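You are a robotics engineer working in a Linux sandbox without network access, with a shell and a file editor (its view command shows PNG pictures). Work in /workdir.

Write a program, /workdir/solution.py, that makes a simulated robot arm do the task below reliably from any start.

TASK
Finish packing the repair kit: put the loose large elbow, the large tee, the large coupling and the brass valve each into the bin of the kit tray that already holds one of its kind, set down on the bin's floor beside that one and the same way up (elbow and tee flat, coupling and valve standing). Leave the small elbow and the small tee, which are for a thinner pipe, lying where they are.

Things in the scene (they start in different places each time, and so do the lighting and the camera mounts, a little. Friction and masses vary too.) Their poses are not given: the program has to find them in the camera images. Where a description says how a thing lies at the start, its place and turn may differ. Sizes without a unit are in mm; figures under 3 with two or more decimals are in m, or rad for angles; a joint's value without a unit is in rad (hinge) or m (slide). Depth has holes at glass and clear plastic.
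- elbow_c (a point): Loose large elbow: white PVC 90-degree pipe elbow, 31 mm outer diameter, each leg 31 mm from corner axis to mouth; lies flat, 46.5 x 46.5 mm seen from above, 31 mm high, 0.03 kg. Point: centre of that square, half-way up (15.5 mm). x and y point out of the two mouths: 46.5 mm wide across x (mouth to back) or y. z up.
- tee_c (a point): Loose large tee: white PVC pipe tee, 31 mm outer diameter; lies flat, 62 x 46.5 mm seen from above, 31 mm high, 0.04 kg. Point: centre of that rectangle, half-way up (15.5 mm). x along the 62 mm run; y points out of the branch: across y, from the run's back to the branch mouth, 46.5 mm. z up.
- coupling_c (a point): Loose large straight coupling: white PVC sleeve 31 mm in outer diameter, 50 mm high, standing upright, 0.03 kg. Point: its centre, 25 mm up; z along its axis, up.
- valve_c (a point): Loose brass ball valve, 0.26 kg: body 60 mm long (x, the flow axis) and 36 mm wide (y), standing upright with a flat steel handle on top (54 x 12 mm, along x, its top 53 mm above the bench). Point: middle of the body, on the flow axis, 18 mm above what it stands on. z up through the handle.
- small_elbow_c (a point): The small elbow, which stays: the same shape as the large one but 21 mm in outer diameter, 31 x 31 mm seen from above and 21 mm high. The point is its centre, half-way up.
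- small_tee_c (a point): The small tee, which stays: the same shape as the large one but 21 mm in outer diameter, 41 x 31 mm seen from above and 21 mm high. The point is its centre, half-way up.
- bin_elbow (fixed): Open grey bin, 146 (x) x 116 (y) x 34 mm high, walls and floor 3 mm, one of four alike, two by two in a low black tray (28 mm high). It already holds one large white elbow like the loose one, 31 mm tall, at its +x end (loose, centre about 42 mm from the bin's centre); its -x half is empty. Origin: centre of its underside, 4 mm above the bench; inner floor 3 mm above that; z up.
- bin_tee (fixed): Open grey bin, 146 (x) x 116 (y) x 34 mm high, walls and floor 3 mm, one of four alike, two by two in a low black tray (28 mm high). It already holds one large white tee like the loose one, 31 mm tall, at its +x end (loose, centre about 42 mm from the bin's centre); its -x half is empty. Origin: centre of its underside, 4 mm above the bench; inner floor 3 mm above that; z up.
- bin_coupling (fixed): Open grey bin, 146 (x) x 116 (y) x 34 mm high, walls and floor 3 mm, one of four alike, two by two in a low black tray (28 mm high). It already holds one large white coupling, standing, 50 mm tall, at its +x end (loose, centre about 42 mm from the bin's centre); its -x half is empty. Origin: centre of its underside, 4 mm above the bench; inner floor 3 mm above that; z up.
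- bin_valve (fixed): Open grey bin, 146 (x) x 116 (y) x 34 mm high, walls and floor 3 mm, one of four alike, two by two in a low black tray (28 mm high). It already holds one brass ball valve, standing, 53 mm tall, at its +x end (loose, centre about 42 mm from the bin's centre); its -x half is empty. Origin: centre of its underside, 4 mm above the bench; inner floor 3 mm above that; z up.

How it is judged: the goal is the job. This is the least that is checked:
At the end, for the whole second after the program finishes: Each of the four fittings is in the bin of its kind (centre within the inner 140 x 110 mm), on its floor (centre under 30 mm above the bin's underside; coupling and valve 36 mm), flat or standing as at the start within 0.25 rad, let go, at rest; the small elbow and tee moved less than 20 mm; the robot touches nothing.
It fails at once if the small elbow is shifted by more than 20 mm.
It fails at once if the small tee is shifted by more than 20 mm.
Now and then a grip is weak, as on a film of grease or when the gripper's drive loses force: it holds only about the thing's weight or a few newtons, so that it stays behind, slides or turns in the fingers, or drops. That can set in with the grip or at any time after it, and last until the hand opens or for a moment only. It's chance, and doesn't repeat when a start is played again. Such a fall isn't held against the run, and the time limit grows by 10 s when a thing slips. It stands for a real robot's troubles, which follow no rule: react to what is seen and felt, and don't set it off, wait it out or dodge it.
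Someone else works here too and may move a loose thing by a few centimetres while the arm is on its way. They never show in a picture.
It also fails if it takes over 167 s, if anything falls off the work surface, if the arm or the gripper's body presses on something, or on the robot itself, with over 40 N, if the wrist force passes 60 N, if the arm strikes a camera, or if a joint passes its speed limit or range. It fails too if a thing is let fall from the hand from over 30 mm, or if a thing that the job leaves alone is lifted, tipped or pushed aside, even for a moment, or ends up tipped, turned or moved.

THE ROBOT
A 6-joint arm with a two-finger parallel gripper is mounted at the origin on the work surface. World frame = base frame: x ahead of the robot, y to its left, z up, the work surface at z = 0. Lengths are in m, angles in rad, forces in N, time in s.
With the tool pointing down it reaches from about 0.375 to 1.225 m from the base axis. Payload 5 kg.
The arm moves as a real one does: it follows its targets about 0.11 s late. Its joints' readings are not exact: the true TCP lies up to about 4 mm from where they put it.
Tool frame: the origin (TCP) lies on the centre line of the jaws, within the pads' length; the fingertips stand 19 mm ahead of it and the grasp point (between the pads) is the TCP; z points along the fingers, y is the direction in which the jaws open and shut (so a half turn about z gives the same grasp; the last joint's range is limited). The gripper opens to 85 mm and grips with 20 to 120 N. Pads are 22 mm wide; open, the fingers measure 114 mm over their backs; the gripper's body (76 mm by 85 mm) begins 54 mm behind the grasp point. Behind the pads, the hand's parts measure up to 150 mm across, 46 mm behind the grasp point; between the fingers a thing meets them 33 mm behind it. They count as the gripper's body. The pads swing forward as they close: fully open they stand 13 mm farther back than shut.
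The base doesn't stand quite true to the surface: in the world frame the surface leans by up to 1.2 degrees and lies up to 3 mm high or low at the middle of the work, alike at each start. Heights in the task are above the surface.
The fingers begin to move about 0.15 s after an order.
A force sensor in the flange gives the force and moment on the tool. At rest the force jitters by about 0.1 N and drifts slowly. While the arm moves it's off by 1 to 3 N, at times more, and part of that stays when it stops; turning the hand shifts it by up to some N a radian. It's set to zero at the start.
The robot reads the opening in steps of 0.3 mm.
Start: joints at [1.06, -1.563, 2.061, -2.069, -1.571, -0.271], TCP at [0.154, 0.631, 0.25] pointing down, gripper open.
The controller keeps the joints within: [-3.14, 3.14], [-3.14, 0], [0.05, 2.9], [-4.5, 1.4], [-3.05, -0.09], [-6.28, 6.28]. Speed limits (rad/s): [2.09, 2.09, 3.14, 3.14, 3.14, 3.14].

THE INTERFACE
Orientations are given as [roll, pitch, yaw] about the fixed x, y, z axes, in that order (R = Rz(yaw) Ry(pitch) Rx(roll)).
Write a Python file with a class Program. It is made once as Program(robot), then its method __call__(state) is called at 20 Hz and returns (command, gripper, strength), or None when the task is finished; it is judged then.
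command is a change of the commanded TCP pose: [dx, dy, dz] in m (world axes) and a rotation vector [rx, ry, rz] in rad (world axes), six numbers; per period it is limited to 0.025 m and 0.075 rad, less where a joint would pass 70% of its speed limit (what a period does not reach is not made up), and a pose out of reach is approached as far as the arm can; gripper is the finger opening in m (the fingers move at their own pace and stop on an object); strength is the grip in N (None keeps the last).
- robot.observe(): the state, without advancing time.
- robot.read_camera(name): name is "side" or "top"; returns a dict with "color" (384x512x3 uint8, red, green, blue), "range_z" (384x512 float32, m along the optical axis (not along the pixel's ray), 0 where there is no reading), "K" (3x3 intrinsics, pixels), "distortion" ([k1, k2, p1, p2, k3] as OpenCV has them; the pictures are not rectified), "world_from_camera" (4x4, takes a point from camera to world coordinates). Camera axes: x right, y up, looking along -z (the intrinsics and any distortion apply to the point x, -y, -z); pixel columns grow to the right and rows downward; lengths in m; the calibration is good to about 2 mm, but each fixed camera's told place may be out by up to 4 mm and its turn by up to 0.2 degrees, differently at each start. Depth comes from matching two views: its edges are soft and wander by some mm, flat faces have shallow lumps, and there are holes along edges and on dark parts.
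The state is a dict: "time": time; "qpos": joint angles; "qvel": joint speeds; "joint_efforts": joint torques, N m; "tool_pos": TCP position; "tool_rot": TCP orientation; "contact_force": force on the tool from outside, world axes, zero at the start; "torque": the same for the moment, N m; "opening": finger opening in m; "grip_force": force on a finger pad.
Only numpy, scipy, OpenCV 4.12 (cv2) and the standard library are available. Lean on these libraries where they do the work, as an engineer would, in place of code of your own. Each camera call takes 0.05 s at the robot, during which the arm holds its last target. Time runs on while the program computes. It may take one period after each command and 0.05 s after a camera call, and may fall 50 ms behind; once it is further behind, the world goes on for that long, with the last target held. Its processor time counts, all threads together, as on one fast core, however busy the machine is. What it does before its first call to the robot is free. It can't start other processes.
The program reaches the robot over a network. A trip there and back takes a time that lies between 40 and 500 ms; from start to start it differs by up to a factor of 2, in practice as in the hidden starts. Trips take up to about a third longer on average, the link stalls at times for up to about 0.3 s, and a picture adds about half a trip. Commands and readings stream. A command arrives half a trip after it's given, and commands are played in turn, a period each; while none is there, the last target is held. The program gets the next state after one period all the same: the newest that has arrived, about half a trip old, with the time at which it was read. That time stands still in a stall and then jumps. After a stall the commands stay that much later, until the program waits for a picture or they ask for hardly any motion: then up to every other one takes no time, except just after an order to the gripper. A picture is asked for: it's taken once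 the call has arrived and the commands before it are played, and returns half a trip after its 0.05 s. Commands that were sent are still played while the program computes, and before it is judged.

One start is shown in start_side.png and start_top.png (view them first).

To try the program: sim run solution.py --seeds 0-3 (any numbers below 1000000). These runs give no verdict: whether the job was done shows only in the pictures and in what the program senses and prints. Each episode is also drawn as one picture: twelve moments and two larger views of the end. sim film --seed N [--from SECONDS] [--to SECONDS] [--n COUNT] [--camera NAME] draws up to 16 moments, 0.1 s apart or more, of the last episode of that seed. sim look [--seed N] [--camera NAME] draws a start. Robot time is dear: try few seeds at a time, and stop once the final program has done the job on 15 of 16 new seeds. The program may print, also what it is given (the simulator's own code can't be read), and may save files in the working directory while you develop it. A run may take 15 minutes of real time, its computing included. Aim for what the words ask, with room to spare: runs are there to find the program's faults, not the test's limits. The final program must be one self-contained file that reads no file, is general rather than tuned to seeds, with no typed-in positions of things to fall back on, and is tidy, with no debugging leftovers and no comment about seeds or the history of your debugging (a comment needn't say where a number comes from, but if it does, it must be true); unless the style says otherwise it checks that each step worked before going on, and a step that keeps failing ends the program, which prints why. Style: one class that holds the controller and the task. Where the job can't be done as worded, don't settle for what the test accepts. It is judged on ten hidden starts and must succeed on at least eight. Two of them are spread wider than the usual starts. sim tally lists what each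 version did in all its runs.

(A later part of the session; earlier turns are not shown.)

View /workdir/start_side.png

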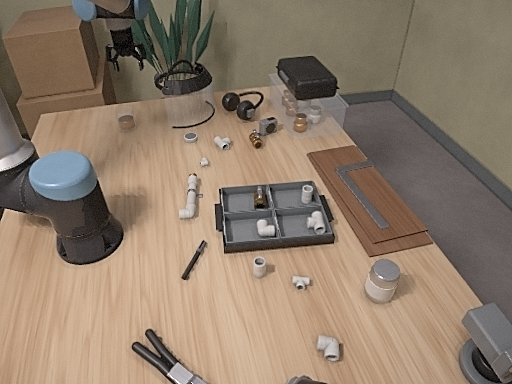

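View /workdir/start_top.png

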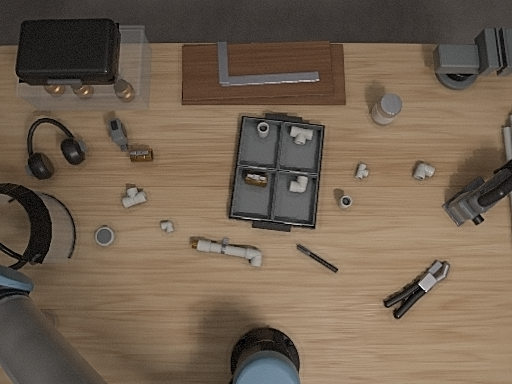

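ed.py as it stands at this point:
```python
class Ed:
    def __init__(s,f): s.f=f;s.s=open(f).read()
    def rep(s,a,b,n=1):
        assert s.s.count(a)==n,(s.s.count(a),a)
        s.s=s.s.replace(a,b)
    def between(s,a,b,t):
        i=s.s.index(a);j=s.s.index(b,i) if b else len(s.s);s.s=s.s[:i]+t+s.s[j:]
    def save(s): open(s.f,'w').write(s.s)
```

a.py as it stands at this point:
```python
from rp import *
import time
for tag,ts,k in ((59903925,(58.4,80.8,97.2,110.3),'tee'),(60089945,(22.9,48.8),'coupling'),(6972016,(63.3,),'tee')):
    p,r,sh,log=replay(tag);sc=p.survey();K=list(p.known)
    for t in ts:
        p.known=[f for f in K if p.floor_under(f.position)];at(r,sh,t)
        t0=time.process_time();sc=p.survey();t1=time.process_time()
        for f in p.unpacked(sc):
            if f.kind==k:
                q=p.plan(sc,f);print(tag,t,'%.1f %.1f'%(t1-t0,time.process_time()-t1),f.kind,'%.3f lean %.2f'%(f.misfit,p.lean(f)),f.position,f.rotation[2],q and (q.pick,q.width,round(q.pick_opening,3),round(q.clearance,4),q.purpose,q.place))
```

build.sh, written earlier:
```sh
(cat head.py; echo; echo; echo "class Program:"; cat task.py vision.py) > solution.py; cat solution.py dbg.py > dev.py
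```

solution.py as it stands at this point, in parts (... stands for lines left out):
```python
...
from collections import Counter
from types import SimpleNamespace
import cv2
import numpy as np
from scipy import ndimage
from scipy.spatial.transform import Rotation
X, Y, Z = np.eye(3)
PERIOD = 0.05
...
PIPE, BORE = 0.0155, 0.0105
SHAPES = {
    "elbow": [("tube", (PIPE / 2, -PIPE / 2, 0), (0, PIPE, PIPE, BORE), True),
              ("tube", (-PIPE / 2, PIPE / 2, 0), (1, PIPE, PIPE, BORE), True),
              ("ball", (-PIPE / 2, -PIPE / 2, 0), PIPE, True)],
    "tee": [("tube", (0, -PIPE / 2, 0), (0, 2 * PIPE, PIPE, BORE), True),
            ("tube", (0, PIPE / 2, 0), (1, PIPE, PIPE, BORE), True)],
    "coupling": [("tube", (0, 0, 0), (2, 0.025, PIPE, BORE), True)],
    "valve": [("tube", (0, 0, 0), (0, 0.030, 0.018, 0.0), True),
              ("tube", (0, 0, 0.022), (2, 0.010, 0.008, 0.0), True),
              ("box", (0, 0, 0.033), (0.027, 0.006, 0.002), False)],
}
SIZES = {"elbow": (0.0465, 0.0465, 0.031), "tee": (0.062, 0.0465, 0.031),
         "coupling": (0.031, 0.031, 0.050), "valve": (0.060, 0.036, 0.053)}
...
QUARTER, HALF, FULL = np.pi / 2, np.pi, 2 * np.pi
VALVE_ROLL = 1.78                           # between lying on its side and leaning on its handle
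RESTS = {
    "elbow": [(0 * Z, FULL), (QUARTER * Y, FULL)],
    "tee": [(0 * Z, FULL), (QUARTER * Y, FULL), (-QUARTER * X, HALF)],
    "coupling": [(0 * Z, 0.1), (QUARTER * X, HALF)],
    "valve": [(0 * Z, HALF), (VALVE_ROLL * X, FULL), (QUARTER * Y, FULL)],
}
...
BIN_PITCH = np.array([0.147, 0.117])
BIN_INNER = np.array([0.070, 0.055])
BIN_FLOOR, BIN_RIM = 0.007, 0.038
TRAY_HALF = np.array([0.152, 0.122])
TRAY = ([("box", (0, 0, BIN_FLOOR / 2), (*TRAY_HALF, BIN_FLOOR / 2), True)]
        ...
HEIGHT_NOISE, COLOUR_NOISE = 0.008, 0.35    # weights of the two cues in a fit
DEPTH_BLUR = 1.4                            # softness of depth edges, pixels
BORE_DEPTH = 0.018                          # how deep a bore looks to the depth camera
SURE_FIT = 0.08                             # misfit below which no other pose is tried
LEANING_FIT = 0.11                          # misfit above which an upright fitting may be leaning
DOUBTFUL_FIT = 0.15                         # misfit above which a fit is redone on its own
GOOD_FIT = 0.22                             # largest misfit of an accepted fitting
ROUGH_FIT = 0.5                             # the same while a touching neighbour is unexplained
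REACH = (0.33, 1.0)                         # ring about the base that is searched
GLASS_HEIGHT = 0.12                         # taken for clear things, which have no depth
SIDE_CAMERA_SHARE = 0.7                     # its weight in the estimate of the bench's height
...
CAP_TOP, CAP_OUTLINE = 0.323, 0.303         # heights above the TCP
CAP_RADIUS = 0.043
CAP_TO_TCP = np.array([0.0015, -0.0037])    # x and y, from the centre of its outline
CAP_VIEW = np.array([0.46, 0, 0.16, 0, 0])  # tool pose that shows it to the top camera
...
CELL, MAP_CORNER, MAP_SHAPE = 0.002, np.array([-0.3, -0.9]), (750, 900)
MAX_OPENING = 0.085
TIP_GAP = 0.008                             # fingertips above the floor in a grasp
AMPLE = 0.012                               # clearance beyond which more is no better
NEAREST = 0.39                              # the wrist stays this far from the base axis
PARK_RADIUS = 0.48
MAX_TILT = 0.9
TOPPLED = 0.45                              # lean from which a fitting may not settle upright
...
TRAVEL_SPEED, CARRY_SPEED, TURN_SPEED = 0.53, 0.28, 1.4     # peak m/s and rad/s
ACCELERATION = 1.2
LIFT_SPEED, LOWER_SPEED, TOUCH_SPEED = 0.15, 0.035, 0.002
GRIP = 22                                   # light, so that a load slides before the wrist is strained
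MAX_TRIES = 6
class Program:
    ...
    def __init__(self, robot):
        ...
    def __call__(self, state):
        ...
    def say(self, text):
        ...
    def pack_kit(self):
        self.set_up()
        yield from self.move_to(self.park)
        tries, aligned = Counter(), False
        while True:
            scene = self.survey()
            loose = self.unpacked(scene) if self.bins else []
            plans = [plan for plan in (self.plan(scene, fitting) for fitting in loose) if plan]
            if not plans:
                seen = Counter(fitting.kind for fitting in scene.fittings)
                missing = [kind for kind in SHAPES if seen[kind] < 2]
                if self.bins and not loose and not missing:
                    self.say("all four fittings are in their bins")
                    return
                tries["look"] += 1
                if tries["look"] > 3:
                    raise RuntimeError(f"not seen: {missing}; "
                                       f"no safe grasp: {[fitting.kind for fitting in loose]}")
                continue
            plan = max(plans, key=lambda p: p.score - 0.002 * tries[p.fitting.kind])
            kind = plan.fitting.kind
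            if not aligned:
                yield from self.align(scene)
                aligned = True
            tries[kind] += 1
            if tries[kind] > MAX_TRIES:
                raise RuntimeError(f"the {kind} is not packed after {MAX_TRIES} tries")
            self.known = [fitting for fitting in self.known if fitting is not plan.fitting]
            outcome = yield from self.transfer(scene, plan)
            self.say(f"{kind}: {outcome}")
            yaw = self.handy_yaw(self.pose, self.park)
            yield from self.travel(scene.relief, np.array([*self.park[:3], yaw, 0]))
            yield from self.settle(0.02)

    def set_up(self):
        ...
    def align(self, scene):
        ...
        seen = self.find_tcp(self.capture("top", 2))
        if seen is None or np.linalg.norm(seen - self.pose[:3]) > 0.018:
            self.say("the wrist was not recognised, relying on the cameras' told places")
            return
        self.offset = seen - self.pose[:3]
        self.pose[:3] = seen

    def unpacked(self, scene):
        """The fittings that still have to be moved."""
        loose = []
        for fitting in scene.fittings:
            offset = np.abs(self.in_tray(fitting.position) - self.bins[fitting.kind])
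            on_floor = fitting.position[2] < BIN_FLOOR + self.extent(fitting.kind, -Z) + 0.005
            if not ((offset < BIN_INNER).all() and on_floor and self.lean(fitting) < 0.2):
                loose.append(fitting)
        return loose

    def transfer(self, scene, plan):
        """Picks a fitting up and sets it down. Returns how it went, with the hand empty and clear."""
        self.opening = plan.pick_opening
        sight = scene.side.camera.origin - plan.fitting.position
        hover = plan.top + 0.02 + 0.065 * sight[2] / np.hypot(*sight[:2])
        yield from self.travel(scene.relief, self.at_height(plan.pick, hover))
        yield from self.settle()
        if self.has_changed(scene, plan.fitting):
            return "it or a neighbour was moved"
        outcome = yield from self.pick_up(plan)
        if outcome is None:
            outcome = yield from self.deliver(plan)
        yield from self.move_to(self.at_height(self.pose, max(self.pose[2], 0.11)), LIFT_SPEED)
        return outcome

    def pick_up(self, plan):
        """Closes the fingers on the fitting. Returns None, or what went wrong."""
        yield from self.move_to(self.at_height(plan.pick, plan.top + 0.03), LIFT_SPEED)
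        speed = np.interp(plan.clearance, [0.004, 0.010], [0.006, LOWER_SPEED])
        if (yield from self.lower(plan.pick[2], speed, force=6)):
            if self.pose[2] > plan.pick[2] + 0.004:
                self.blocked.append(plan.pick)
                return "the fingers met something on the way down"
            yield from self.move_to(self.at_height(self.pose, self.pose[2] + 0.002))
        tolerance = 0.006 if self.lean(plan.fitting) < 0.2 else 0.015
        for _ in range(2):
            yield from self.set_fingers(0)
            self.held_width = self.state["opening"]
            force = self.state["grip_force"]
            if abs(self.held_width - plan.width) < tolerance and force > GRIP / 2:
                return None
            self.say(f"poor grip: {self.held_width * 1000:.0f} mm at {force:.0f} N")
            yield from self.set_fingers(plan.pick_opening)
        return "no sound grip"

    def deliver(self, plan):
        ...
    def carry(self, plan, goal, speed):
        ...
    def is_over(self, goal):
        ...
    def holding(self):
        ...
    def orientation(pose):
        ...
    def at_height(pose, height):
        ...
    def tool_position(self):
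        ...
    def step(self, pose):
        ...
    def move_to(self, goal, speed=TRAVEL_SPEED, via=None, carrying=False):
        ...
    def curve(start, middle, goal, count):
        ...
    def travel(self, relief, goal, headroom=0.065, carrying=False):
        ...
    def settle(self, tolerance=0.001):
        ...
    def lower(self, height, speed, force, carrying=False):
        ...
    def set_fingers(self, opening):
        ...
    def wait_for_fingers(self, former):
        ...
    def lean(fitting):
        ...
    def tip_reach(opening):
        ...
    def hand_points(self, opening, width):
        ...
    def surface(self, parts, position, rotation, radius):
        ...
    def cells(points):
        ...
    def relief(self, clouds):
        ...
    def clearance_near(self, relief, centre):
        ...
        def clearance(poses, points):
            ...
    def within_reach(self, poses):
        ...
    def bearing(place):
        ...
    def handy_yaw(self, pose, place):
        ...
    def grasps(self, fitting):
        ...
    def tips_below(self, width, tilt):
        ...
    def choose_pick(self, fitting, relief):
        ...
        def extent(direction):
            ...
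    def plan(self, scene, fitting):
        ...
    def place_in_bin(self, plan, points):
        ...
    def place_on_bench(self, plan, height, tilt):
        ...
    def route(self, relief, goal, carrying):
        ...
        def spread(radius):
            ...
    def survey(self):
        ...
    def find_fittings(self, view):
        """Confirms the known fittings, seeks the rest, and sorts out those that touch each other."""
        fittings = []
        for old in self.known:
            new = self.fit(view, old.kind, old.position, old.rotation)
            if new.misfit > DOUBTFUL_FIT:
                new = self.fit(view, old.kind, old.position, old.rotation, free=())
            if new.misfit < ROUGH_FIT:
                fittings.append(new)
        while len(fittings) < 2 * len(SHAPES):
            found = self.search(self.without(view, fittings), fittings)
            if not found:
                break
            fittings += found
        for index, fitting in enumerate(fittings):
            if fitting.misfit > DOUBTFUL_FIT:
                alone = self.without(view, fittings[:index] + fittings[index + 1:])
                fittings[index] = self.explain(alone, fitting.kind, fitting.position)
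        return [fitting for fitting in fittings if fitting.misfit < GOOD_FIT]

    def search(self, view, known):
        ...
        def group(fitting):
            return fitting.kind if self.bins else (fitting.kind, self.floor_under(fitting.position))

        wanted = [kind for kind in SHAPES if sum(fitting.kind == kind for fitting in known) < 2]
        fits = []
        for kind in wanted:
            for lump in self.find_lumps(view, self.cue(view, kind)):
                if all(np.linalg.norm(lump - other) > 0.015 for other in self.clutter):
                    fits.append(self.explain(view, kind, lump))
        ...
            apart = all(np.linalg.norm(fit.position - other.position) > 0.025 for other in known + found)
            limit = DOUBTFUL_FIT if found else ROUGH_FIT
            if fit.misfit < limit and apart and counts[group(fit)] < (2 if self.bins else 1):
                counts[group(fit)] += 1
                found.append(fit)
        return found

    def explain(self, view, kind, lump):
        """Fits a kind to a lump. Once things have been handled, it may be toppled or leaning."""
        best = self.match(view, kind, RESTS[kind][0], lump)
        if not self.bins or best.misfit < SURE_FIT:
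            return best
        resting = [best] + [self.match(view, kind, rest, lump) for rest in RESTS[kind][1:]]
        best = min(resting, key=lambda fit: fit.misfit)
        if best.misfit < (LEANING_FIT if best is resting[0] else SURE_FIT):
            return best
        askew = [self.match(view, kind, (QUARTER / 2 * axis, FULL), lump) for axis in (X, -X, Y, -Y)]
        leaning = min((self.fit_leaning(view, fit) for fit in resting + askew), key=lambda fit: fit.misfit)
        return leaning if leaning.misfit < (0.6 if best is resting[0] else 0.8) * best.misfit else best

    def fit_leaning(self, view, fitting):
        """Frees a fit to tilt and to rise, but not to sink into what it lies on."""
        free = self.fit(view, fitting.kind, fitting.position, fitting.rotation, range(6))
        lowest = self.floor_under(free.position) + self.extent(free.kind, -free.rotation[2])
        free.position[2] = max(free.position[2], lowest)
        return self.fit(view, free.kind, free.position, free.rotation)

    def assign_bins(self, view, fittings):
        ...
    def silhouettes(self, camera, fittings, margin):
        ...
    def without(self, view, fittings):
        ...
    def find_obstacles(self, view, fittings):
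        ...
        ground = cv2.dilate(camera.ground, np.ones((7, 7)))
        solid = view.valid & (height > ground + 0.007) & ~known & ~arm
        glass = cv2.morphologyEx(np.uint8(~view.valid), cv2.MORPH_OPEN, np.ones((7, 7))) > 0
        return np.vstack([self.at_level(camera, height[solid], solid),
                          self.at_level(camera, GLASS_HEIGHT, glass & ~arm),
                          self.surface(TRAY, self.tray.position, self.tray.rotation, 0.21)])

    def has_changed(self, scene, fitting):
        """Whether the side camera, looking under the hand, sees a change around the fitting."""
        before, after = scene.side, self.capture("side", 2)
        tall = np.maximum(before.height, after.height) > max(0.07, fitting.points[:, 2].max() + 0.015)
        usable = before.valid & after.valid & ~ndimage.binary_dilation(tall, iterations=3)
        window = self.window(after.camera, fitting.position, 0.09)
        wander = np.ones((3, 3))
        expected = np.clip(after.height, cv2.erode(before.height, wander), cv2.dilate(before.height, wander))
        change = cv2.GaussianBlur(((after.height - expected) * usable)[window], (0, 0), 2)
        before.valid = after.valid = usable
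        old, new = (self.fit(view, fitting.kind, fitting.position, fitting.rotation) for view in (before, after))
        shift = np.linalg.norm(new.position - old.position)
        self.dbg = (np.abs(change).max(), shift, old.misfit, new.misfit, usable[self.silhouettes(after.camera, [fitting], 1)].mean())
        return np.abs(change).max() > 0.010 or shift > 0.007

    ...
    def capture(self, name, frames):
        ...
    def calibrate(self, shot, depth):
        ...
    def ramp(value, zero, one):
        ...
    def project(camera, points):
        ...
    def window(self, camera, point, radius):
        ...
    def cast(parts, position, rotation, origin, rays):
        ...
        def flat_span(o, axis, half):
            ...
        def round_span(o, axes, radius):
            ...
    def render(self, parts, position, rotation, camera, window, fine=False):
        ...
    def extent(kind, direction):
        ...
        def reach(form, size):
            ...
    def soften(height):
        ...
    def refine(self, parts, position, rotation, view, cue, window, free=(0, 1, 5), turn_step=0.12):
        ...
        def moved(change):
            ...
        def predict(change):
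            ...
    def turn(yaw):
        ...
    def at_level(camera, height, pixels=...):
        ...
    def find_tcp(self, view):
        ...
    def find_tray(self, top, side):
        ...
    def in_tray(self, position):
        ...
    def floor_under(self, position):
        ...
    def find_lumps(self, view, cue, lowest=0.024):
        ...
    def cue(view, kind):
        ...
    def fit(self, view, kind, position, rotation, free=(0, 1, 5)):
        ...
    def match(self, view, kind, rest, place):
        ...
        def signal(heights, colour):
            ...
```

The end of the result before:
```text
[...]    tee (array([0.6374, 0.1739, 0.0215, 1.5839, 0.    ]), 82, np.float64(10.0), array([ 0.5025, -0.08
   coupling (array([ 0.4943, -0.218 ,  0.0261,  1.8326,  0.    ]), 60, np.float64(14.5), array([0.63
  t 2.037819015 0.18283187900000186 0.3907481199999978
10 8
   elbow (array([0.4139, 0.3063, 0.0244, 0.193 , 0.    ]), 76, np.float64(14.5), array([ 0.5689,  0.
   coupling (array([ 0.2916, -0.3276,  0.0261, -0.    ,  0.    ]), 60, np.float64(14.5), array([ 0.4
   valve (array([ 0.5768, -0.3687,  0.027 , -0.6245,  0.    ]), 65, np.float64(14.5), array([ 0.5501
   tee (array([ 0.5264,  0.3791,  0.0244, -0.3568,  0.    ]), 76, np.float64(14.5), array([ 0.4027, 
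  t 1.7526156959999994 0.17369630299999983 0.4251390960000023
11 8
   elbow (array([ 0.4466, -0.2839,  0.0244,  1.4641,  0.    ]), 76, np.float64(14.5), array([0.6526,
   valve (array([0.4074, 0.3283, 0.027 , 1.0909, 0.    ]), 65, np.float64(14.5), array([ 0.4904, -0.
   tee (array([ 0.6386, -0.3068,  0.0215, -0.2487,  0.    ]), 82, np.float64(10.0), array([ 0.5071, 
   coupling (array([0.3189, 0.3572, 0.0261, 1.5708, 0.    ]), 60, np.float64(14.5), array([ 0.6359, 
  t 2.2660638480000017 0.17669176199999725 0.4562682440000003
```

```bash
cd /workdir; python3 - <<'E'
from ed import Ed
e=Ed('task.py')
e.rep("""                fittings.append(new)
""","""                fittings.append(new)
        confirmed = len(fittings)
""")
e.rep("""            if fitting.misfit > DOUBTFUL_FIT:
                alone""","""            if fitting.misfit > (DOUBTFUL_FIT if index < confirmed else LEANING_FIT):
                alone""")
e.rep("fittings[index] = self.explain(alone, fitting.kind, fitting.position)","fittings[index] = self.reconsider(alone, fitting)")
e.rep("fits.append(self.explain(view, kind, lump))","fits.append(self.resting_fits(view, kind, lump)[0])")
e.between("    def explain(","    def fit_leaning",'''    def resting_fits(self, view, kind, place):
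        """Fits of a kind at a place, best first. Once things have been handled it may be toppled."""
        fits = [self.match(view, kind, RESTS[kind][0], place)]
        if self.bins and fits[0].misfit > SURE_FIT:
            fits += [self.match(view, kind, rest, place) for rest in RESTS[kind][1:]]
        return sorted(fits, key=lambda fit: fit.misfit)

    def reconsider(self, view, fitting):
        """Redoes a poor fit, allowing that the fitting leans on something."""
        fits = self.resting_fits(view, fitting.kind, fitting.position)
        best = fits[0]
        if not self.bins or best.misfit < LEANING_FIT:
            return best
        fits += [self.match(view, best.kind, (QUARTER / 2 * axis, FULL), best.position) for axis in (X, -X, Y, -Y)]
        leaning = min((self.fit_leaning(view, fit) for fit in fits), key=lambda fit: fit.misfit)
        return leaning if leaning.misfit < (0.8 if self.lean(best) > TOPPLED else 0.6) * best.misfit else best

''')
e.between("    def unpacked","    def transfer",'''    def unpacked(self, scene):
        """The fittings that still have to be moved; those that came with the tray never are."""
        loose = []
        for kind, centre in self.bins.items():
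            pair = [(np.linalg.norm(self.in_tray(fitting.position) - self.residents[kind]), fitting)
                    for fitting in scene.fittings if fitting.kind == kind]
            for rank, (distance, fitting) in enumerate(sorted(pair, key=lambda item: item[0])):
                resident = rank == 0 and distance < 0.03
                inside = (np.abs(self.in_tray(fitting.position) - centre) < BIN_INNER).all()
                on_floor = fitting.position[2] < BIN_FLOOR + self.extent(kind, -Z) + 0.005
                if not resident and not (inside and on_floor and self.lean(fitting) < LEVEL):
                    loose.append(fitting)
        return loose

''')
e.rep("self.unpacked(scene) if self.bins else []","self.unpacked(scene)")
e.rep("self.lean(plan.fitting) < 0.2","self.lean(plan.fitting) < LEVEL")
e.rep("""                    raise RuntimeError(f"not seen: {missing}; "
""","""                    raise RuntimeError(f"bins named: {list(self.bins)}; not seen: {missing}; "
""")
e.rep("""        self.dbg = (np.abs(change).max(), shift, old.misfit, new.misfit, usable[self.silhouettes(after.camera, [fitting], 1)].mean())
""","")
e.rep("        tries, aligned = Counter(), False\n","        tries, idle_looks, aligned = Counter(), 0, False\n")
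e.rep("""                tries["look"] += 1
                if tries["look"] > 3:""","""                idle_looks += 1
                if idle_looks > MAX_TRIES:""")
e.save()
e=Ed('head.py')
e.rep("TOPPLED =","LEVEL = 0.2                                 # lean up to which a fitting is the right way up\nTOPPLED =")
e.save()
e=Ed('dbg.py');e.between("    def has_changed","    def lower","");e.save()
E
sh build.sh; OMP_NUM_THREADS=1 OPENBLAS_NUM_THREADS=1 python3 a.py; cat solution.py; awk 'length>110' solution.py | wc -l
```

```text
59903925 58.4 2.4 0.1 tee 0.111 lean 1.32 [0.603 0.043 0.034] [ 0.671 -0.699  0.248] None
59903925 80.8 4.1 0.1 tee 0.096 lean 1.14 [0.597 0.043 0.03 ] [-0.017  0.909  0.417] None
59903925 97.2 3.6 0.0 tee 0.111 lean 1.19 [0.6   0.041 0.035] [ 0.565 -0.736  0.373] None
59903925 110.3 3.0 0.0 tee 0.082 lean 1.25 [0.598 0.041 0.035] [ 0.571 -0.757  0.317] None
60089945 22.9 1.2 0.1 coupling 0.067 lean 1.57 [0.658 0.128 0.016] [0. 1. 0.] (array([0.658, 0.128, 0.024, 1.451, 0.   ]), 0.05, np.float64(0.076), np.float64(0.013), 'taken to a free part of the bench', array([0.66 , 0.188, 0.024, 1.848, 0.   ]))
60089945 48.8 1.0 0.1 coupling 0.078 lean 1.57 [0.657 0.128 0.016] [0. 1. 0.] (array([0.657, 0.128, 0.024, 1.459, 0.   ]), 0.05, np.float64(0.079), np.float64(0.0134), 'taken to a free part of the bench', array([0.66 , 0.188, 0.024, 1.848, 0.   ]))
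6972016 63.3 1.1 0.1 tee 0.075 lean 0.00 [ 0.562 -0.045  0.022] [0. 0. 1.] (array([ 0.562, -0.039,  0.028,  1.621,  0.   ]), 0.062, np.float64(0.076), np.float64(0.0057), 'set down in its bin', array([0.547, 0.049, 0.028, 3.069, 0.   ]))
"""Packs the loose large elbow, tee, coupling and valve into their bins of the kit tray.

The program goes round one loop: look from a parked pose, move one fitting, park again.
It ends when a look shows every fitting in its bin, the right way up.

Positions are in the bench frame: world x and y, and z as the height above the bench.
"""
from collections import Counter
from types import SimpleNamespace

import cv2
import numpy as np
from scipy import ndimage
from scipy.spatial.transform import Rotation

X, Y, Z = np.eye(3)
PERIOD = 0.05

# Shapes are unions of parts: (form, centre, size, has the fitting's colour).
# The size of a "tube" is (axis, half length, radius, bore radius), of a "box" its half sizes.
PIPE, BORE = 0.0155, 0.0105
SHAPES = {
    "elbow": [("tube", (PIPE / 2, -PIPE / 2, 0), (0, PIPE, PIPE, BORE), True),
              ("tube", (-PIPE / 2, PIPE / 2, 0), (1, PIPE, PIPE, BORE), True),
              ("ball", (-PIPE / 2, -PIPE / 2, 0), PIPE, True)],
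    "tee": [("tube", (0, -PIPE / 2, 0), (0, 2 * PIPE, PIPE, BORE), True),
            ("tube", (0, PIPE / 2, 0), (1, PIPE, PIPE, BORE), True)],
    "coupling": [("tube", (0, 0, 0), (2, 0.025, PIPE, BORE), True)],
    "valve": [("tube", (0, 0, 0), (0, 0.030, 0.018, 0.0), True),
              ("tube", (0, 0, 0.022), (2, 0.010, 0.008, 0.0), True),
              ("box", (0, 0, 0.033), (0.027, 0.006, 0.002), False)],
}
SIZES = {"elbow": (0.0465, 0.0465, 0.031), "tee": (0.062, 0.0465, 0.031),
         "coupling": (0.031, 0.031, 0.050), "valve": (0.060, 0.036, 0.053)}

# The ways a fitting can rest, its proper one first:
# (rotation vector from the proper way up, turn about the vertical that repeats the shape).
QUARTER, HALF, FULL = np.pi / 2, np.pi, 2 * np.pi
VALVE_ROLL = 1.78                           # between lying on its side and leaning on its handle
RESTS = {
    "elbow": [(0 * Z, FULL), (QUARTER * Y, FULL)],
    "tee": [(0 * Z, FULL), (QUARTER * Y, FULL), (-QUARTER * X, HALF)],
    "coupling": [(0 * Z, 0.1), (QUARTER * X, HALF)],
    "valve": [(0 * Z, HALF), (VALVE_ROLL * X, FULL), (QUARTER * Y, FULL)],
}

# The tray, about the centre of its underside. Pitch and outline were measured in the pictures.
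BIN_PITCH = np.array([0.147, 0.117])
BIN_INNER = np.array([0.070, 0.055])
BIN_FLOOR, BIN_RIM = 0.007, 0.038
TRAY_HALF = np.array([0.152, 0.122])
TRAY = ([("box", (0, 0, BIN_FLOOR / 2), (*TRAY_HALF, BIN_FLOOR / 2), True)]
        + [("box", (x, 0, BIN_RIM / 2), (0.004, TRAY_HALF[1], BIN_RIM / 2), True)
           for x in (-0.148, 0, 0.148)]
        + [("box", (0, y, BIN_RIM / 2), (TRAY_HALF[0], 0.004, BIN_RIM / 2), True)
           for y in (-0.118, 0, 0.118)]
        + [("box", (x, 0, 0.026), (0.009, 0.054, 0.002), True) for x in (-0.160, 0.160)])

# Vision.
HEIGHT_NOISE, COLOUR_NOISE = 0.008, 0.35    # weights of the two cues in a fit
DEPTH_BLUR = 1.4                            # softness of depth edges, pixels
BORE_DEPTH = 0.018                          # how deep a bore looks to the depth camera
SURE_FIT = 0.08                             # misfit below which no other pose is tried
LEANING_FIT = 0.11                          # misfit above which an upright fitting may be leaning
DOUBTFUL_FIT = 0.15                         # misfit above which a fit is redone on its own
GOOD_FIT = 0.22                             # largest misfit of an accepted fitting
ROUGH_FIT = 0.5                             # the same while a touching neighbour is unexplained
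REACH = (0.33, 1.0)                         # ring about the base that is searched
GLASS_HEIGHT = 0.12                         # taken for clear things, which have no depth
SIDE_CAMERA_SHARE = 0.7                     # its weight in the estimate of the bench's height

# The blue cap on the wrist stands above the tool. Its figures were measured in trial runs.
CAP_TOP, CAP_OUTLINE = 0.323, 0.303         # heights above the TCP
CAP_RADIUS = 0.043
CAP_TO_TCP = np.array([0.0015, -0.0037])    # x and y, from the centre of its outline
CAP_VIEW = np.array([0.46, 0, 0.16, 0, 0])  # tool pose that shows it to the top camera

# Planning. A tool pose is (x, y, z, yaw, tilt): pointing down, then tilted about the jaw axis.
CELL, MAP_CORNER, MAP_SHAPE = 0.002, np.array([-0.3, -0.9]), (750, 900)
MAX_OPENING = 0.085
TIP_GAP = 0.008                             # fingertips above the floor in a grasp
AMPLE = 0.012                               # clearance beyond which more is no better
NEAREST = 0.39                              # the wrist stays this far from the base axis
PARK_RADIUS = 0.48
MAX_TILT = 0.9
LEVEL = 0.2                                 # lean up to which a fitting is the right way up
TOPPLED = 0.45                              # lean from which a fitting may not settle upright

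# Motion.
TRAVEL_SPEED, CARRY_SPEED, TURN_SPEED = 0.53, 0.28, 1.4     # peak m/s and rad/s
ACCELERATION = 1.2
LIFT_SPEED, LOWER_SPEED, TOUCH_SPEED = 0.15, 0.035, 0.002
GRIP = 22                                   # light, so that a load slides before the wrist is strained
MAX_TRIES = 6


class Program:
    """The task, its perception, its planning and the arm's controller.

    Methods that move the arm are generators that yield one command per control period.
    """

    def __init__(self, robot):
        self.robot = robot
        self.state = None
        self.stale = 0              # periods since a new state arrived
        self.cameras = {}
        self.plane = None           # the bench in world coordinates: z = plane . (x, y, 1)
        self.offset = np.zeros(3)   # from where the joints put the TCP to where it is seen
        self.tray = None
        self.bins = {}              # kind -> centre of its bin in the tray's frame
        self.residents = {}         # kind -> where the one already in the bin was seen
        self.known = []             # fittings expected to be where they were last seen
        self.blocked = []           # picks in which the fingers met something
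        self.clutter = []           # lumps known not to be large fittings
        self.pose = self.park = None
        self.held_width = 0.0
        self.opening = MAX_OPENING
        self.steps = self.pack_kit()

    def __call__(self, state):
        fresh = self.state is None or state["time"] > self.state["time"]
        self.state, self.stale = state, 0 if fresh else self.stale + 1
        try:
            command = next(self.steps, None)
        except RuntimeError as error:
            self.say(f"giving up: {error}")
            return None
        return None if command is None else (command, self.opening, GRIP)

    def say(self, text):
        print(f"[{self.state['time']:5.1f} s] {text}")

    # ------------------------------------------------------------------ task

    def pack_kit(self):
        self.set_up()
        yield from self.move_to(self.park)
        tries, idle_looks, aligned = Counter(), 0, False
        while True:
            scene = self.survey()
            loose = self.unpacked(scene)
            plans = [plan for plan in (self.plan(scene, fitting) for fitting in loose) if plan]
            if not plans:
                seen = Counter(fitting.kind for fitting in scene.fittings)
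                missing = [kind for kind in SHAPES if seen[kind] < 2]
                if self.bins and not loose and not missing:
                    self.say("all four fittings are in their bins")
                    return
                idle_looks += 1
                if idle_looks > MAX_TRIES:
                    raise RuntimeError(f"bins named: {list(self.bins)}; not seen: {missing}; "
                                       f"no safe grasp: {[fitting.kind for fitting in loose]}")
                continue
            plan = max(plans, key=lambda p: p.score - 0.002 * tries[p.fitting.kind])
            kind = plan.fitting.kind
            if not aligned:
                yield from self.align(scene)
                aligned = True
            tries[kind] += 1
            if tries[kind] > MAX_TRIES:
                raise RuntimeError(f"the {kind} is not packed after {MAX_TRIES} tries")
            self.known = [fitting for fitting in self.known if fitting is not plan.fitting]
            outcome = yield from self.transfer(scene, plan)
            self.say(f"{kind}: {outcome}")
            yaw = self.handy_yaw(self.pose, self.park)
            yield from self.travel(scene.relief, np.array([*self.park[:3], yaw, 0]))
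            yield from self.settle(0.02)

    def set_up(self):
        """Measures the bench and the tray, and chooses the pose from which to look."""
        top, side = self.capture("top", 2), self.capture("side", 2)
        self.find_tray(top, side)
        self.plane = (SIDE_CAMERA_SHARE * side.camera.plane
                      + (1 - SIDE_CAMERA_SHARE) * top.camera.plane)
        self.pose = np.array([*self.tool_position(), self.state["tool_rot"][2], 0])
        self.park = self.pose.copy()
        self.park[:2] *= PARK_RADIUS / np.hypot(*self.park[:2])

    def align(self, scene):
        """Shows the wrist to the top camera to learn how far the joints and the cameras disagree."""
        yield from self.travel(scene.relief, CAP_VIEW)
        yield from self.settle()
        seen = self.find_tcp(self.capture("top", 2))
        if seen is None or np.linalg.norm(seen - self.pose[:3]) > 0.018:
            self.say("the wrist was not recognised, relying on the cameras' told places")
            return
        self.offset = seen - self.pose[:3]
        self.pose[:3] = seen

    def unpacked(self, scene):
        """The fittings that still have to be moved; those that came with the tray never are."""
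        loose = []
        for kind, centre in self.bins.items():
            pair = [(np.linalg.norm(self.in_tray(fitting.position) - self.residents[kind]), fitting)
                    for fitting in scene.fittings if fitting.kind == kind]
            for rank, (distance, fitting) in enumerate(sorted(pair, key=lambda item: item[0])):
                resident = rank == 0 and distance < 0.03
                inside = (np.abs(self.in_tray(fitting.position) - centre) < BIN_INNER).all()
                on_floor = fitting.position[2] < BIN_FLOOR + self.extent(kind, -Z) + 0.005
                if not resident and not (inside and on_floor and self.lean(fitting) < LEVEL):
                    loose.append(fitting)
        return loose

    def transfer(self, scene, plan):
        """Picks a fitting up and sets it down. Returns how it went, with the hand empty and clear."""
        self.opening = plan.pick_opening
        sight = scene.side.camera.origin - plan.fitting.position
        hover = plan.top + 0.02 + 0.065 * sight[2] / np.hypot(*sight[:2])
        yield from self.travel(scene.relief, self.at_height(plan.pick, hover))
        yield from self.settle()
        if self.has_changed(scene, plan.fitting):
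            return "it or a neighbour was moved"
        outcome = yield from self.pick_up(plan)
        if outcome is None:
            outcome = yield from self.deliver(plan)
        yield from self.move_to(self.at_height(self.pose, max(self.pose[2], 0.11)), LIFT_SPEED)
        return outcome

    def pick_up(self, plan):
        """Closes the fingers on the fitting. Returns None, or what went wrong."""
        yield from self.move_to(self.at_height(plan.pick, plan.top + 0.03), LIFT_SPEED)
        speed = np.interp(plan.clearance, [0.004, 0.010], [0.006, LOWER_SPEED])
        if (yield from self.lower(plan.pick[2], speed, force=6)):
            if self.pose[2] > plan.pick[2] + 0.004:
                self.blocked.append(plan.pick)
                return "the fingers met something on the way down"
            yield from self.move_to(self.at_height(self.pose, self.pose[2] + 0.002))
        tolerance = 0.006 if self.lean(plan.fitting) < LEVEL else 0.015
        for _ in range(2):
            yield from self.set_fingers(0)
            self.held_width = self.state["opening"]
            force = self.state["grip_force"]
            if abs(self.held_width - plan.width) < tolerance and force > GRIP / 2:
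                return None
            self.say(f"poor grip: {self.held_width * 1000:.0f} mm at {force:.0f} N")
            yield from self.set_fingers(plan.pick_opening)
        return "no sound grip"

    def deliver(self, plan):
        """Carries the held fitting to its place and lets go. Returns how it went.

        If it shifts in the fingers on the way it is put back where it came from.
        """
        goal, opening, outcome, speed = plan.place, plan.place_opening, plan.purpose, LOWER_SPEED
        while not (yield from self.carry(plan, goal, speed)):
            yield from self.wait_for_fingers(self.held_width)
            self.held_width = self.state["opening"]
            if self.held_width < 0.003:
                return "it slipped from the fingers"
            speed = 0.008
            if not self.is_over(goal):
                goal, opening, outcome = plan.pick, plan.pick_opening, "it shifted and was put back"
        yield from self.set_fingers(opening)
        return outcome

    def carry(self, plan, goal, speed):
        """Takes the load to a pose and lowers it until it touches. Returns whether the hold lasted.

        The fingertips pass high enough to miss the load should it slide or fall onto something.
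        """
        if not self.is_over(goal):
            headroom = self.tip_reach(0) + plan.top - plan.bottom + 0.005
            above = self.at_height(goal, BIN_FLOOR + headroom + 0.005)
            if not (yield from self.travel(plan.relief, above, headroom, carrying=True)):
                return False
            yield from self.settle(0.003)
        doubt = 0.006 if goal[4] else 0.0025
        if not (yield from self.lower(goal[2] + doubt, speed, force=5, carrying=True)):
            yield from self.lower(goal[2] - 0.003, TOUCH_SPEED, force=2, carrying=True)
< truncated lines 278-782 >
                               blue=blue, grey=grey, white=cv2.GaussianBlur(white, (0, 0), 0.6),
                               brass=cv2.GaussianBlur(brass, (0, 0), 0.6))

    def calibrate(self, shot, depth):
        """Fits the bench's plane and expresses the camera's rays in the bench frame."""
        K, lens = np.asarray(shot["K"], float), np.asarray(shot["distortion"], float)
        pose = np.asarray(shot["world_from_camera"], float)
        pixels = np.dstack(np.mgrid[:depth.shape[0], :depth.shape[1]][::-1]).astype(np.float32)
        flat = cv2.undistortPoints(pixels.reshape(-1, 1, 2), K, lens).reshape(pixels.shape)
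        axes = pose[:3, :3] * [1, -1, -1]
        rays = np.dstack([flat, np.ones(depth.shape)]) @ axes.T
        points = pose[:3, 3] + rays * depth[..., None]
        bench = ((depth > 0) & (np.abs(points[..., 2]) < 0.03) & (points[..., 0] > 0.15)
                 & (np.hypot(points[..., 0], points[..., 1]) < 0.8))
        sample = points[bench][::3]
        design = np.c_[sample[:, :2], np.ones(len(sample))]
        keep = np.ones(len(sample), bool)
        for tolerance in (0.010, 0.006, 0.005, 0.004, 0.004):
            plane = np.linalg.lstsq(design[keep], sample[keep, 2], rcond=None)[0]
            keep = np.abs(sample[:, 2] - design @ plane) < tolerance
        shear = np.array([X, Y, [-plane[0], -plane[1], 1]])
        return SimpleNamespace(K=K, lens=lens, plane=plane, bench=bench, axes=shear @ axes,
                               origin=(shear @ pose[:3, 3] - plane[2] * Z).astype(np.float32),
                               rays=(rays @ shear.T).astype(np.float32),
                               ground=np.zeros(depth.shape, np.float32),
                               tray=np.zeros(depth.shape, bool))

    @staticmethod
    def ramp(value, zero, one):
        return np.clip((value - zero) / (one - zero), 0, 1).astype(np.float32)

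    @staticmethod
    def project(camera, points):
        """Pixel (column, row) of each point."""
        local = (np.reshape(points, (-1, 3)) - camera.origin) @ np.linalg.inv(camera.axes).T
        return cv2.projectPoints(local, np.zeros(3), np.zeros(3), camera.K, camera.lens)[0][:, 0]

    def window(self, camera, point, radius):
        """The part of the picture that shows a ball about the point."""
        column, row = np.round(self.project(camera, point)[0]).astype(int)
        half = int(radius * camera.K[0, 0] / np.linalg.norm(point - camera.origin) * 1.1) + 1
        rows, columns = camera.tray.shape
        row, column = np.clip(row, half, rows - half - 1), np.clip(column, half, columns - half - 1)
        return np.s_[row - half:row + half + 1, column - half:column + half + 1]

    # ------------------------------------------------------------------ shape models

    @staticmethod
    def cast(parts, position, rotation, origin, rays):
        """Height at which each ray meets a shape (0 if it misses), and the colour cue there.

        The cue fades on steep faces, which lie in shade and take on the colour of the bench.
        """
        start = ((origin - position) @ rotation).astype(np.float32)
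        up = rotation[2].astype(np.float32)
        d = rotation.T.astype(np.float32) @ rays.reshape(-1, 3).T
        d[np.abs(d) < 1e-6] = 1e-6
        nearest = np.full(d.shape[1], np.inf, np.float32)
        cue = np.zeros(d.shape[1], np.float32)

        def flat_span(o, axis, half):
            """Where the rays enter and leave a slab, and how far the entry face looks up."""
            middle, span = -o[axis] / d[axis], half / np.abs(d[axis])
            return middle - span, middle + span, -np.sign(d[axis]) * up[axis]

        def round_span(o, axes, radius):
            """The same for an endless cylinder (two axes) or a ball (three)."""
            a = (d[axes] ** 2).sum(axis=0)
            middle = -(o[axes] @ d[axes]) / a
            miss = ((o[axes, None] + middle * d[axes]) ** 2).sum(axis=0)
            span = np.where(miss < radius ** 2, np.sqrt(np.abs(radius ** 2 - miss) / a), -1)
            normal = (o[axes, None] + (middle - span) * d[axes]) / radius
            return middle - span, middle + span, up[axes] @ normal

        for form, centre, size, coloured in parts:
            o = start - np.float32(centre)
            if form == "ball":
                spans = [round_span(o, [0, 1, 2], size)]
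            elif form == "box":
                spans = [flat_span(o, axis, size[axis]) for axis in range(3)]
            else:
                across = [axis for axis in range(3) if axis != size[0]]
                spans = [flat_span(o, size[0], size[1]), round_span(o, across, size[2])]
            enter, leave, facing = spans[0]
            for near, far, face in spans[1:]:
                facing = np.where(near > enter, face, facing)
                enter, leave = np.maximum(enter, near), np.minimum(leave, far)
            hit = enter < leave
            if form == "tube" and size[3]:
                near, far, _ = round_span(o, across, size[3])
                in_bore = (near < enter) & (enter < far)
                enter, facing = enter + BORE_DEPTH * in_bore, np.where(in_bore, -1, facing)
            hit &= enter < nearest
            nearest = np.where(hit, enter, nearest)
            cue = np.where(hit, coloured * np.clip(0.2 + 1.5 * facing, 0, 1), cue)
        height = np.maximum(origin[2] + nearest.reshape(rays.shape[:2]) * rays[..., 2], 0)
        return height, cue.reshape(height.shape)

    def render(self, parts, position, rotation, camera, window, fine=False):
        """The height and cue pictures that a shape would give, softened as the real ones are."""
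        rays, ground = camera.rays[window], camera.ground[window]
        size = ground.shape[::-1]
        if fine:
            rays, ground = (cv2.resize(image, None, fx=2, fy=2) for image in (rays, ground))
        height, cue = self.cast(parts, position, rotation, camera.origin, rays)
        pair = np.dstack([np.maximum(height, ground), cue * (height > ground)])
        pair = cv2.resize(pair.astype(np.float32), size, interpolation=cv2.INTER_AREA)
        return self.soften(pair[..., 0]), cv2.GaussianBlur(pair[..., 1], (0, 0), 0.8)

    @staticmethod
    def extent(kind, direction):
        """How far a fitting reaches from its point along a direction in its own frame."""
        def reach(form, size):
            if form == "tube":
                along = min(abs(direction[size[0]]), 1)
                return size[1] * along + size[2] * np.sqrt(1 - along ** 2)
            return size if form == "ball" else np.abs(direction) @ size

        return max(direction @ centre + reach(form, size) for form, centre, size, _ in SHAPES[kind])

    @staticmethod
    def soften(height):
        return cv2.GaussianBlur(height, (0, 0), DEPTH_BLUR)

    def refine(self, parts, position, rotation, view, cue, window, free=(0, 1, 5), turn_step=0.12):
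        """Gauss-Newton fit of the free ones of a shape's x, y, z, roll, pitch and yaw.

        Returns position, rotation and misfit: the share of the shape's signal left unexplained.
        """
        seen = np.array([view.height[window] / HEIGHT_NOISE, cue[window] / COLOUR_NOISE])
        steps = np.diag([0.002] * 3 + [turn_step] * 3)[list(free)]

        def moved(change):
            return position + change[:3], Rotation.from_rotvec(change[3:]).as_matrix() @ rotation

        def predict(change):
            height, colour = self.render(parts, *moved(change), view.camera, window, parts is not TRAY)
            return np.array([height / HEIGHT_NOISE, colour / COLOUR_NOISE])

        for _ in range(len(free) * 3 // 2 + 1 if free else 0):
            model = predict(np.zeros(6))
            slopes = np.array([(predict(step) - predict(-step)).ravel() / 2 for step in steps]).T
            error = ((seen - model) * view.valid[window]).ravel()
            weighted = slopes.T / (1 + (error / 2) ** 2)
            update = np.linalg.solve(weighted @ slopes + np.eye(len(free)), weighted @ error)
            position, rotation = moved(np.clip(update, -2.5, 2.5) @ steps)
            if np.abs(update).max() < 0.12:
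                break
        model = predict(np.zeros(6))
        signal = model - [self.soften(view.camera.ground[window]) / HEIGHT_NOISE,
                          np.zeros_like(model[1])]
        near = ndimage.binary_dilation(signal[0] > 1, iterations=3) & view.valid[window]
        misfit = ((seen - model)[:, near] ** 2).sum() / max((signal[:, near] ** 2).sum(), 1e-6)
        return position, rotation, misfit if near.any() else np.inf

    @staticmethod
    def turn(yaw):
        return Rotation.from_rotvec(yaw * Z).as_matrix()

    # ------------------------------------------------------------------ recognition

    @staticmethod
    def at_level(camera, height, pixels=...):
        """The points at which the rays of some pixels pass a height."""
        rays = camera.rays[pixels]
        return camera.origin + rays * ((height - camera.origin[2]) / rays[..., 2])[..., None]

    def find_tcp(self, view):
        """Where the wrist's cap shows the TCP to be, or None if the cap is not seen clearly."""
        places = self.at_level(view.camera, self.pose[2] + CAP_OUTLINE)
        distance = np.linalg.norm(places[..., :2] - self.pose[:2], axis=2)
        near = distance < 1.5 * CAP_RADIUS
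        cap = ndimage.binary_opening(ndimage.binary_fill_holes(view.blue & near), iterations=2)
        if not 0.8 < 1.5 * np.sqrt(cap.sum() / near.sum()) < 1.2:
            return None
        height = np.median(view.height[distance < 0.5 * CAP_RADIUS]) - CAP_TOP
        outline = self.at_level(view.camera, height + CAP_OUTLINE, cap)
        return np.array([*(outline.mean(axis=0)[:2] + CAP_TO_TCP), height])

    def find_tray(self, top, side):
        """Locates the tray, and uses it to share the two cameras' placement errors evenly."""
        cell = 0.005
        grid = np.dstack(np.mgrid[0:1.1:cell, -0.7:0.7:cell])
        pixels = self.project(top.camera, np.dstack([grid, np.full(grid.shape[:2], 0.03)]))
        walls = top.grey * self.ramp(top.height, 0.008, 0.02) * (top.height < 0.07)
        plan = cv2.remap(walls, pixels.reshape(grid.shape).astype(np.float32), None, cv2.INTER_LINEAR)
        half = 42
        offsets = np.dstack(np.mgrid[-half:half + 1, -half:half + 1]) * cell
        best = (-1,)
        for yaw in np.arange(0, np.pi, 0.05):
            local = np.abs(offsets @ self.turn(yaw)[:2, :2])
            wall = np.minimum(local, np.abs(local - BIN_PITCH)).min(axis=2) < 0.007
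            template = wall & (local < TRAY_HALF).all(axis=2)
            scores = cv2.matchTemplate(plan, np.float32(template), cv2.TM_CCOEFF_NORMED)
            _, score, _, (column, row) = cv2.minMaxLoc(scores)
            best = max(best, (score, yaw, *grid[row + half, column + half]))
        if best[0] < 0.35:
            raise RuntimeError("the kit tray is not to be seen")

        position, rotation = np.array([*best[2:], 0]), self.turn(best[1])
        fits = [self.refine(TRAY, position, rotation, view, view.grey,
                            self.window(view.camera, position, 0.2), turn_step=0.015)
                for view in (top, side)]
        self.tray = SimpleNamespace(position=(fits[0][0] + fits[1][0]) / 2, rotation=fits[0][1])
        for view, (position, rotation, _) in zip((top, side), fits):
            camera = view.camera
            camera.origin += np.float32(self.tray.position - position)
            window = self.window(camera, self.tray.position, 0.22)
            camera.ground[window] = self.cast(TRAY, self.tray.position, rotation, camera.origin,
                                              camera.rays[window])[0]
            camera.tray = ndimage.binary_dilation(camera.ground > 0)

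    def in_tray(self, position):
        """The x and y of a place in the tray's frame."""
        return ((position - self.tray.position) @ self.tray.rotation)[..., :2]

    def floor_under(self, position):
        return BIN_FLOOR if (np.abs(self.in_tray(position)) < TRAY_HALF).all() else 0.0

    def find_lumps(self, view, cue, lowest=0.024):
        """Places where something of a fitting's height has the cue's colour."""
        above = view.height - self.soften(view.camera.ground)
        raised = cue * self.ramp(above, 0.008, 0.02) * (view.height < 0.1)
        density = cv2.GaussianBlur(raised, (0, 0), 4.0)
        peaks = (density == cv2.dilate(density, np.ones((9, 9)))) & (density > 0.12)
        lumps = []
        for row, column in np.argwhere(peaks):
            patch = np.s_[max(row - 5, 0):row + 6, max(column - 5, 0):column + 6]
            top, ray = np.percentile(view.height[patch], 85), view.camera.rays[row, column]
            place = view.camera.origin + ray * (0.7 * top - view.camera.origin[2]) / ray[2]
            if lowest < top < 0.1 and REACH[0] < np.hypot(*place[:2]) < REACH[1]:
                lumps.append(np.array([place[0], place[1], top]))
        return lumps

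    @staticmethod
    def cue(view, kind):
        return view.brass if kind == "valve" else view.white

    def fit(self, view, kind, position, rotation, free=(0, 1, 5)):
        """Fits a fitting from a nearby pose."""
        position, rotation, misfit = self.refine(SHAPES[kind], position, rotation, view, self.cue(view, kind),
                                                 self.window(view.camera, position, 0.055), free)
        return SimpleNamespace(kind=kind, position=position, rotation=rotation, misfit=misfit)

    def match(self, view, kind, rest, place):
        """Fits one kind of fitting, resting in one way, near a place."""
        tilt, repeat = Rotation.from_rotvec(rest[0]).as_matrix(), rest[1]
        camera, cue = view.camera, self.cue(view, kind)
        position = np.array([*place[:2], self.floor_under(place) + self.extent(kind, -tilt[2])])
        window, shift = self.window(camera, position, 0.055), 8
        ground = self.soften(camera.ground[window])

        def signal(heights, colour):
            above = np.clip(heights - ground, 0, 0.05)
            return np.dstack([above / HEIGHT_NOISE, colour / COLOUR_NOISE])

        seen = cv2.copyMakeBorder(signal(view.height[window], cue[window]), *[shift] * 4,
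                                  cv2.BORDER_CONSTANT)
        best = None
        for yaw in np.arange(0, repeat, np.pi / 8):
            rotation = self.turn(yaw) @ tilt
            model = signal(*self.render(SHAPES[kind], position, rotation, camera, window))
            gains = 2 * cv2.matchTemplate(seen, model, cv2.TM_CCORR) - (model ** 2).sum()
            _, gain, _, corner = cv2.minMaxLoc(gains)
            if best is None or gain > best[0]:
                best = gain, rotation, np.array(corner) - shift
        pixels = self.project(camera, position + 0.01 * np.array([0 * X, X, Y]))
        position[:2] += 0.01 * np.linalg.solve((pixels[1:] - pixels[0]).T, best[2])
        return self.fit(view, kind, position, best[1])
15
```

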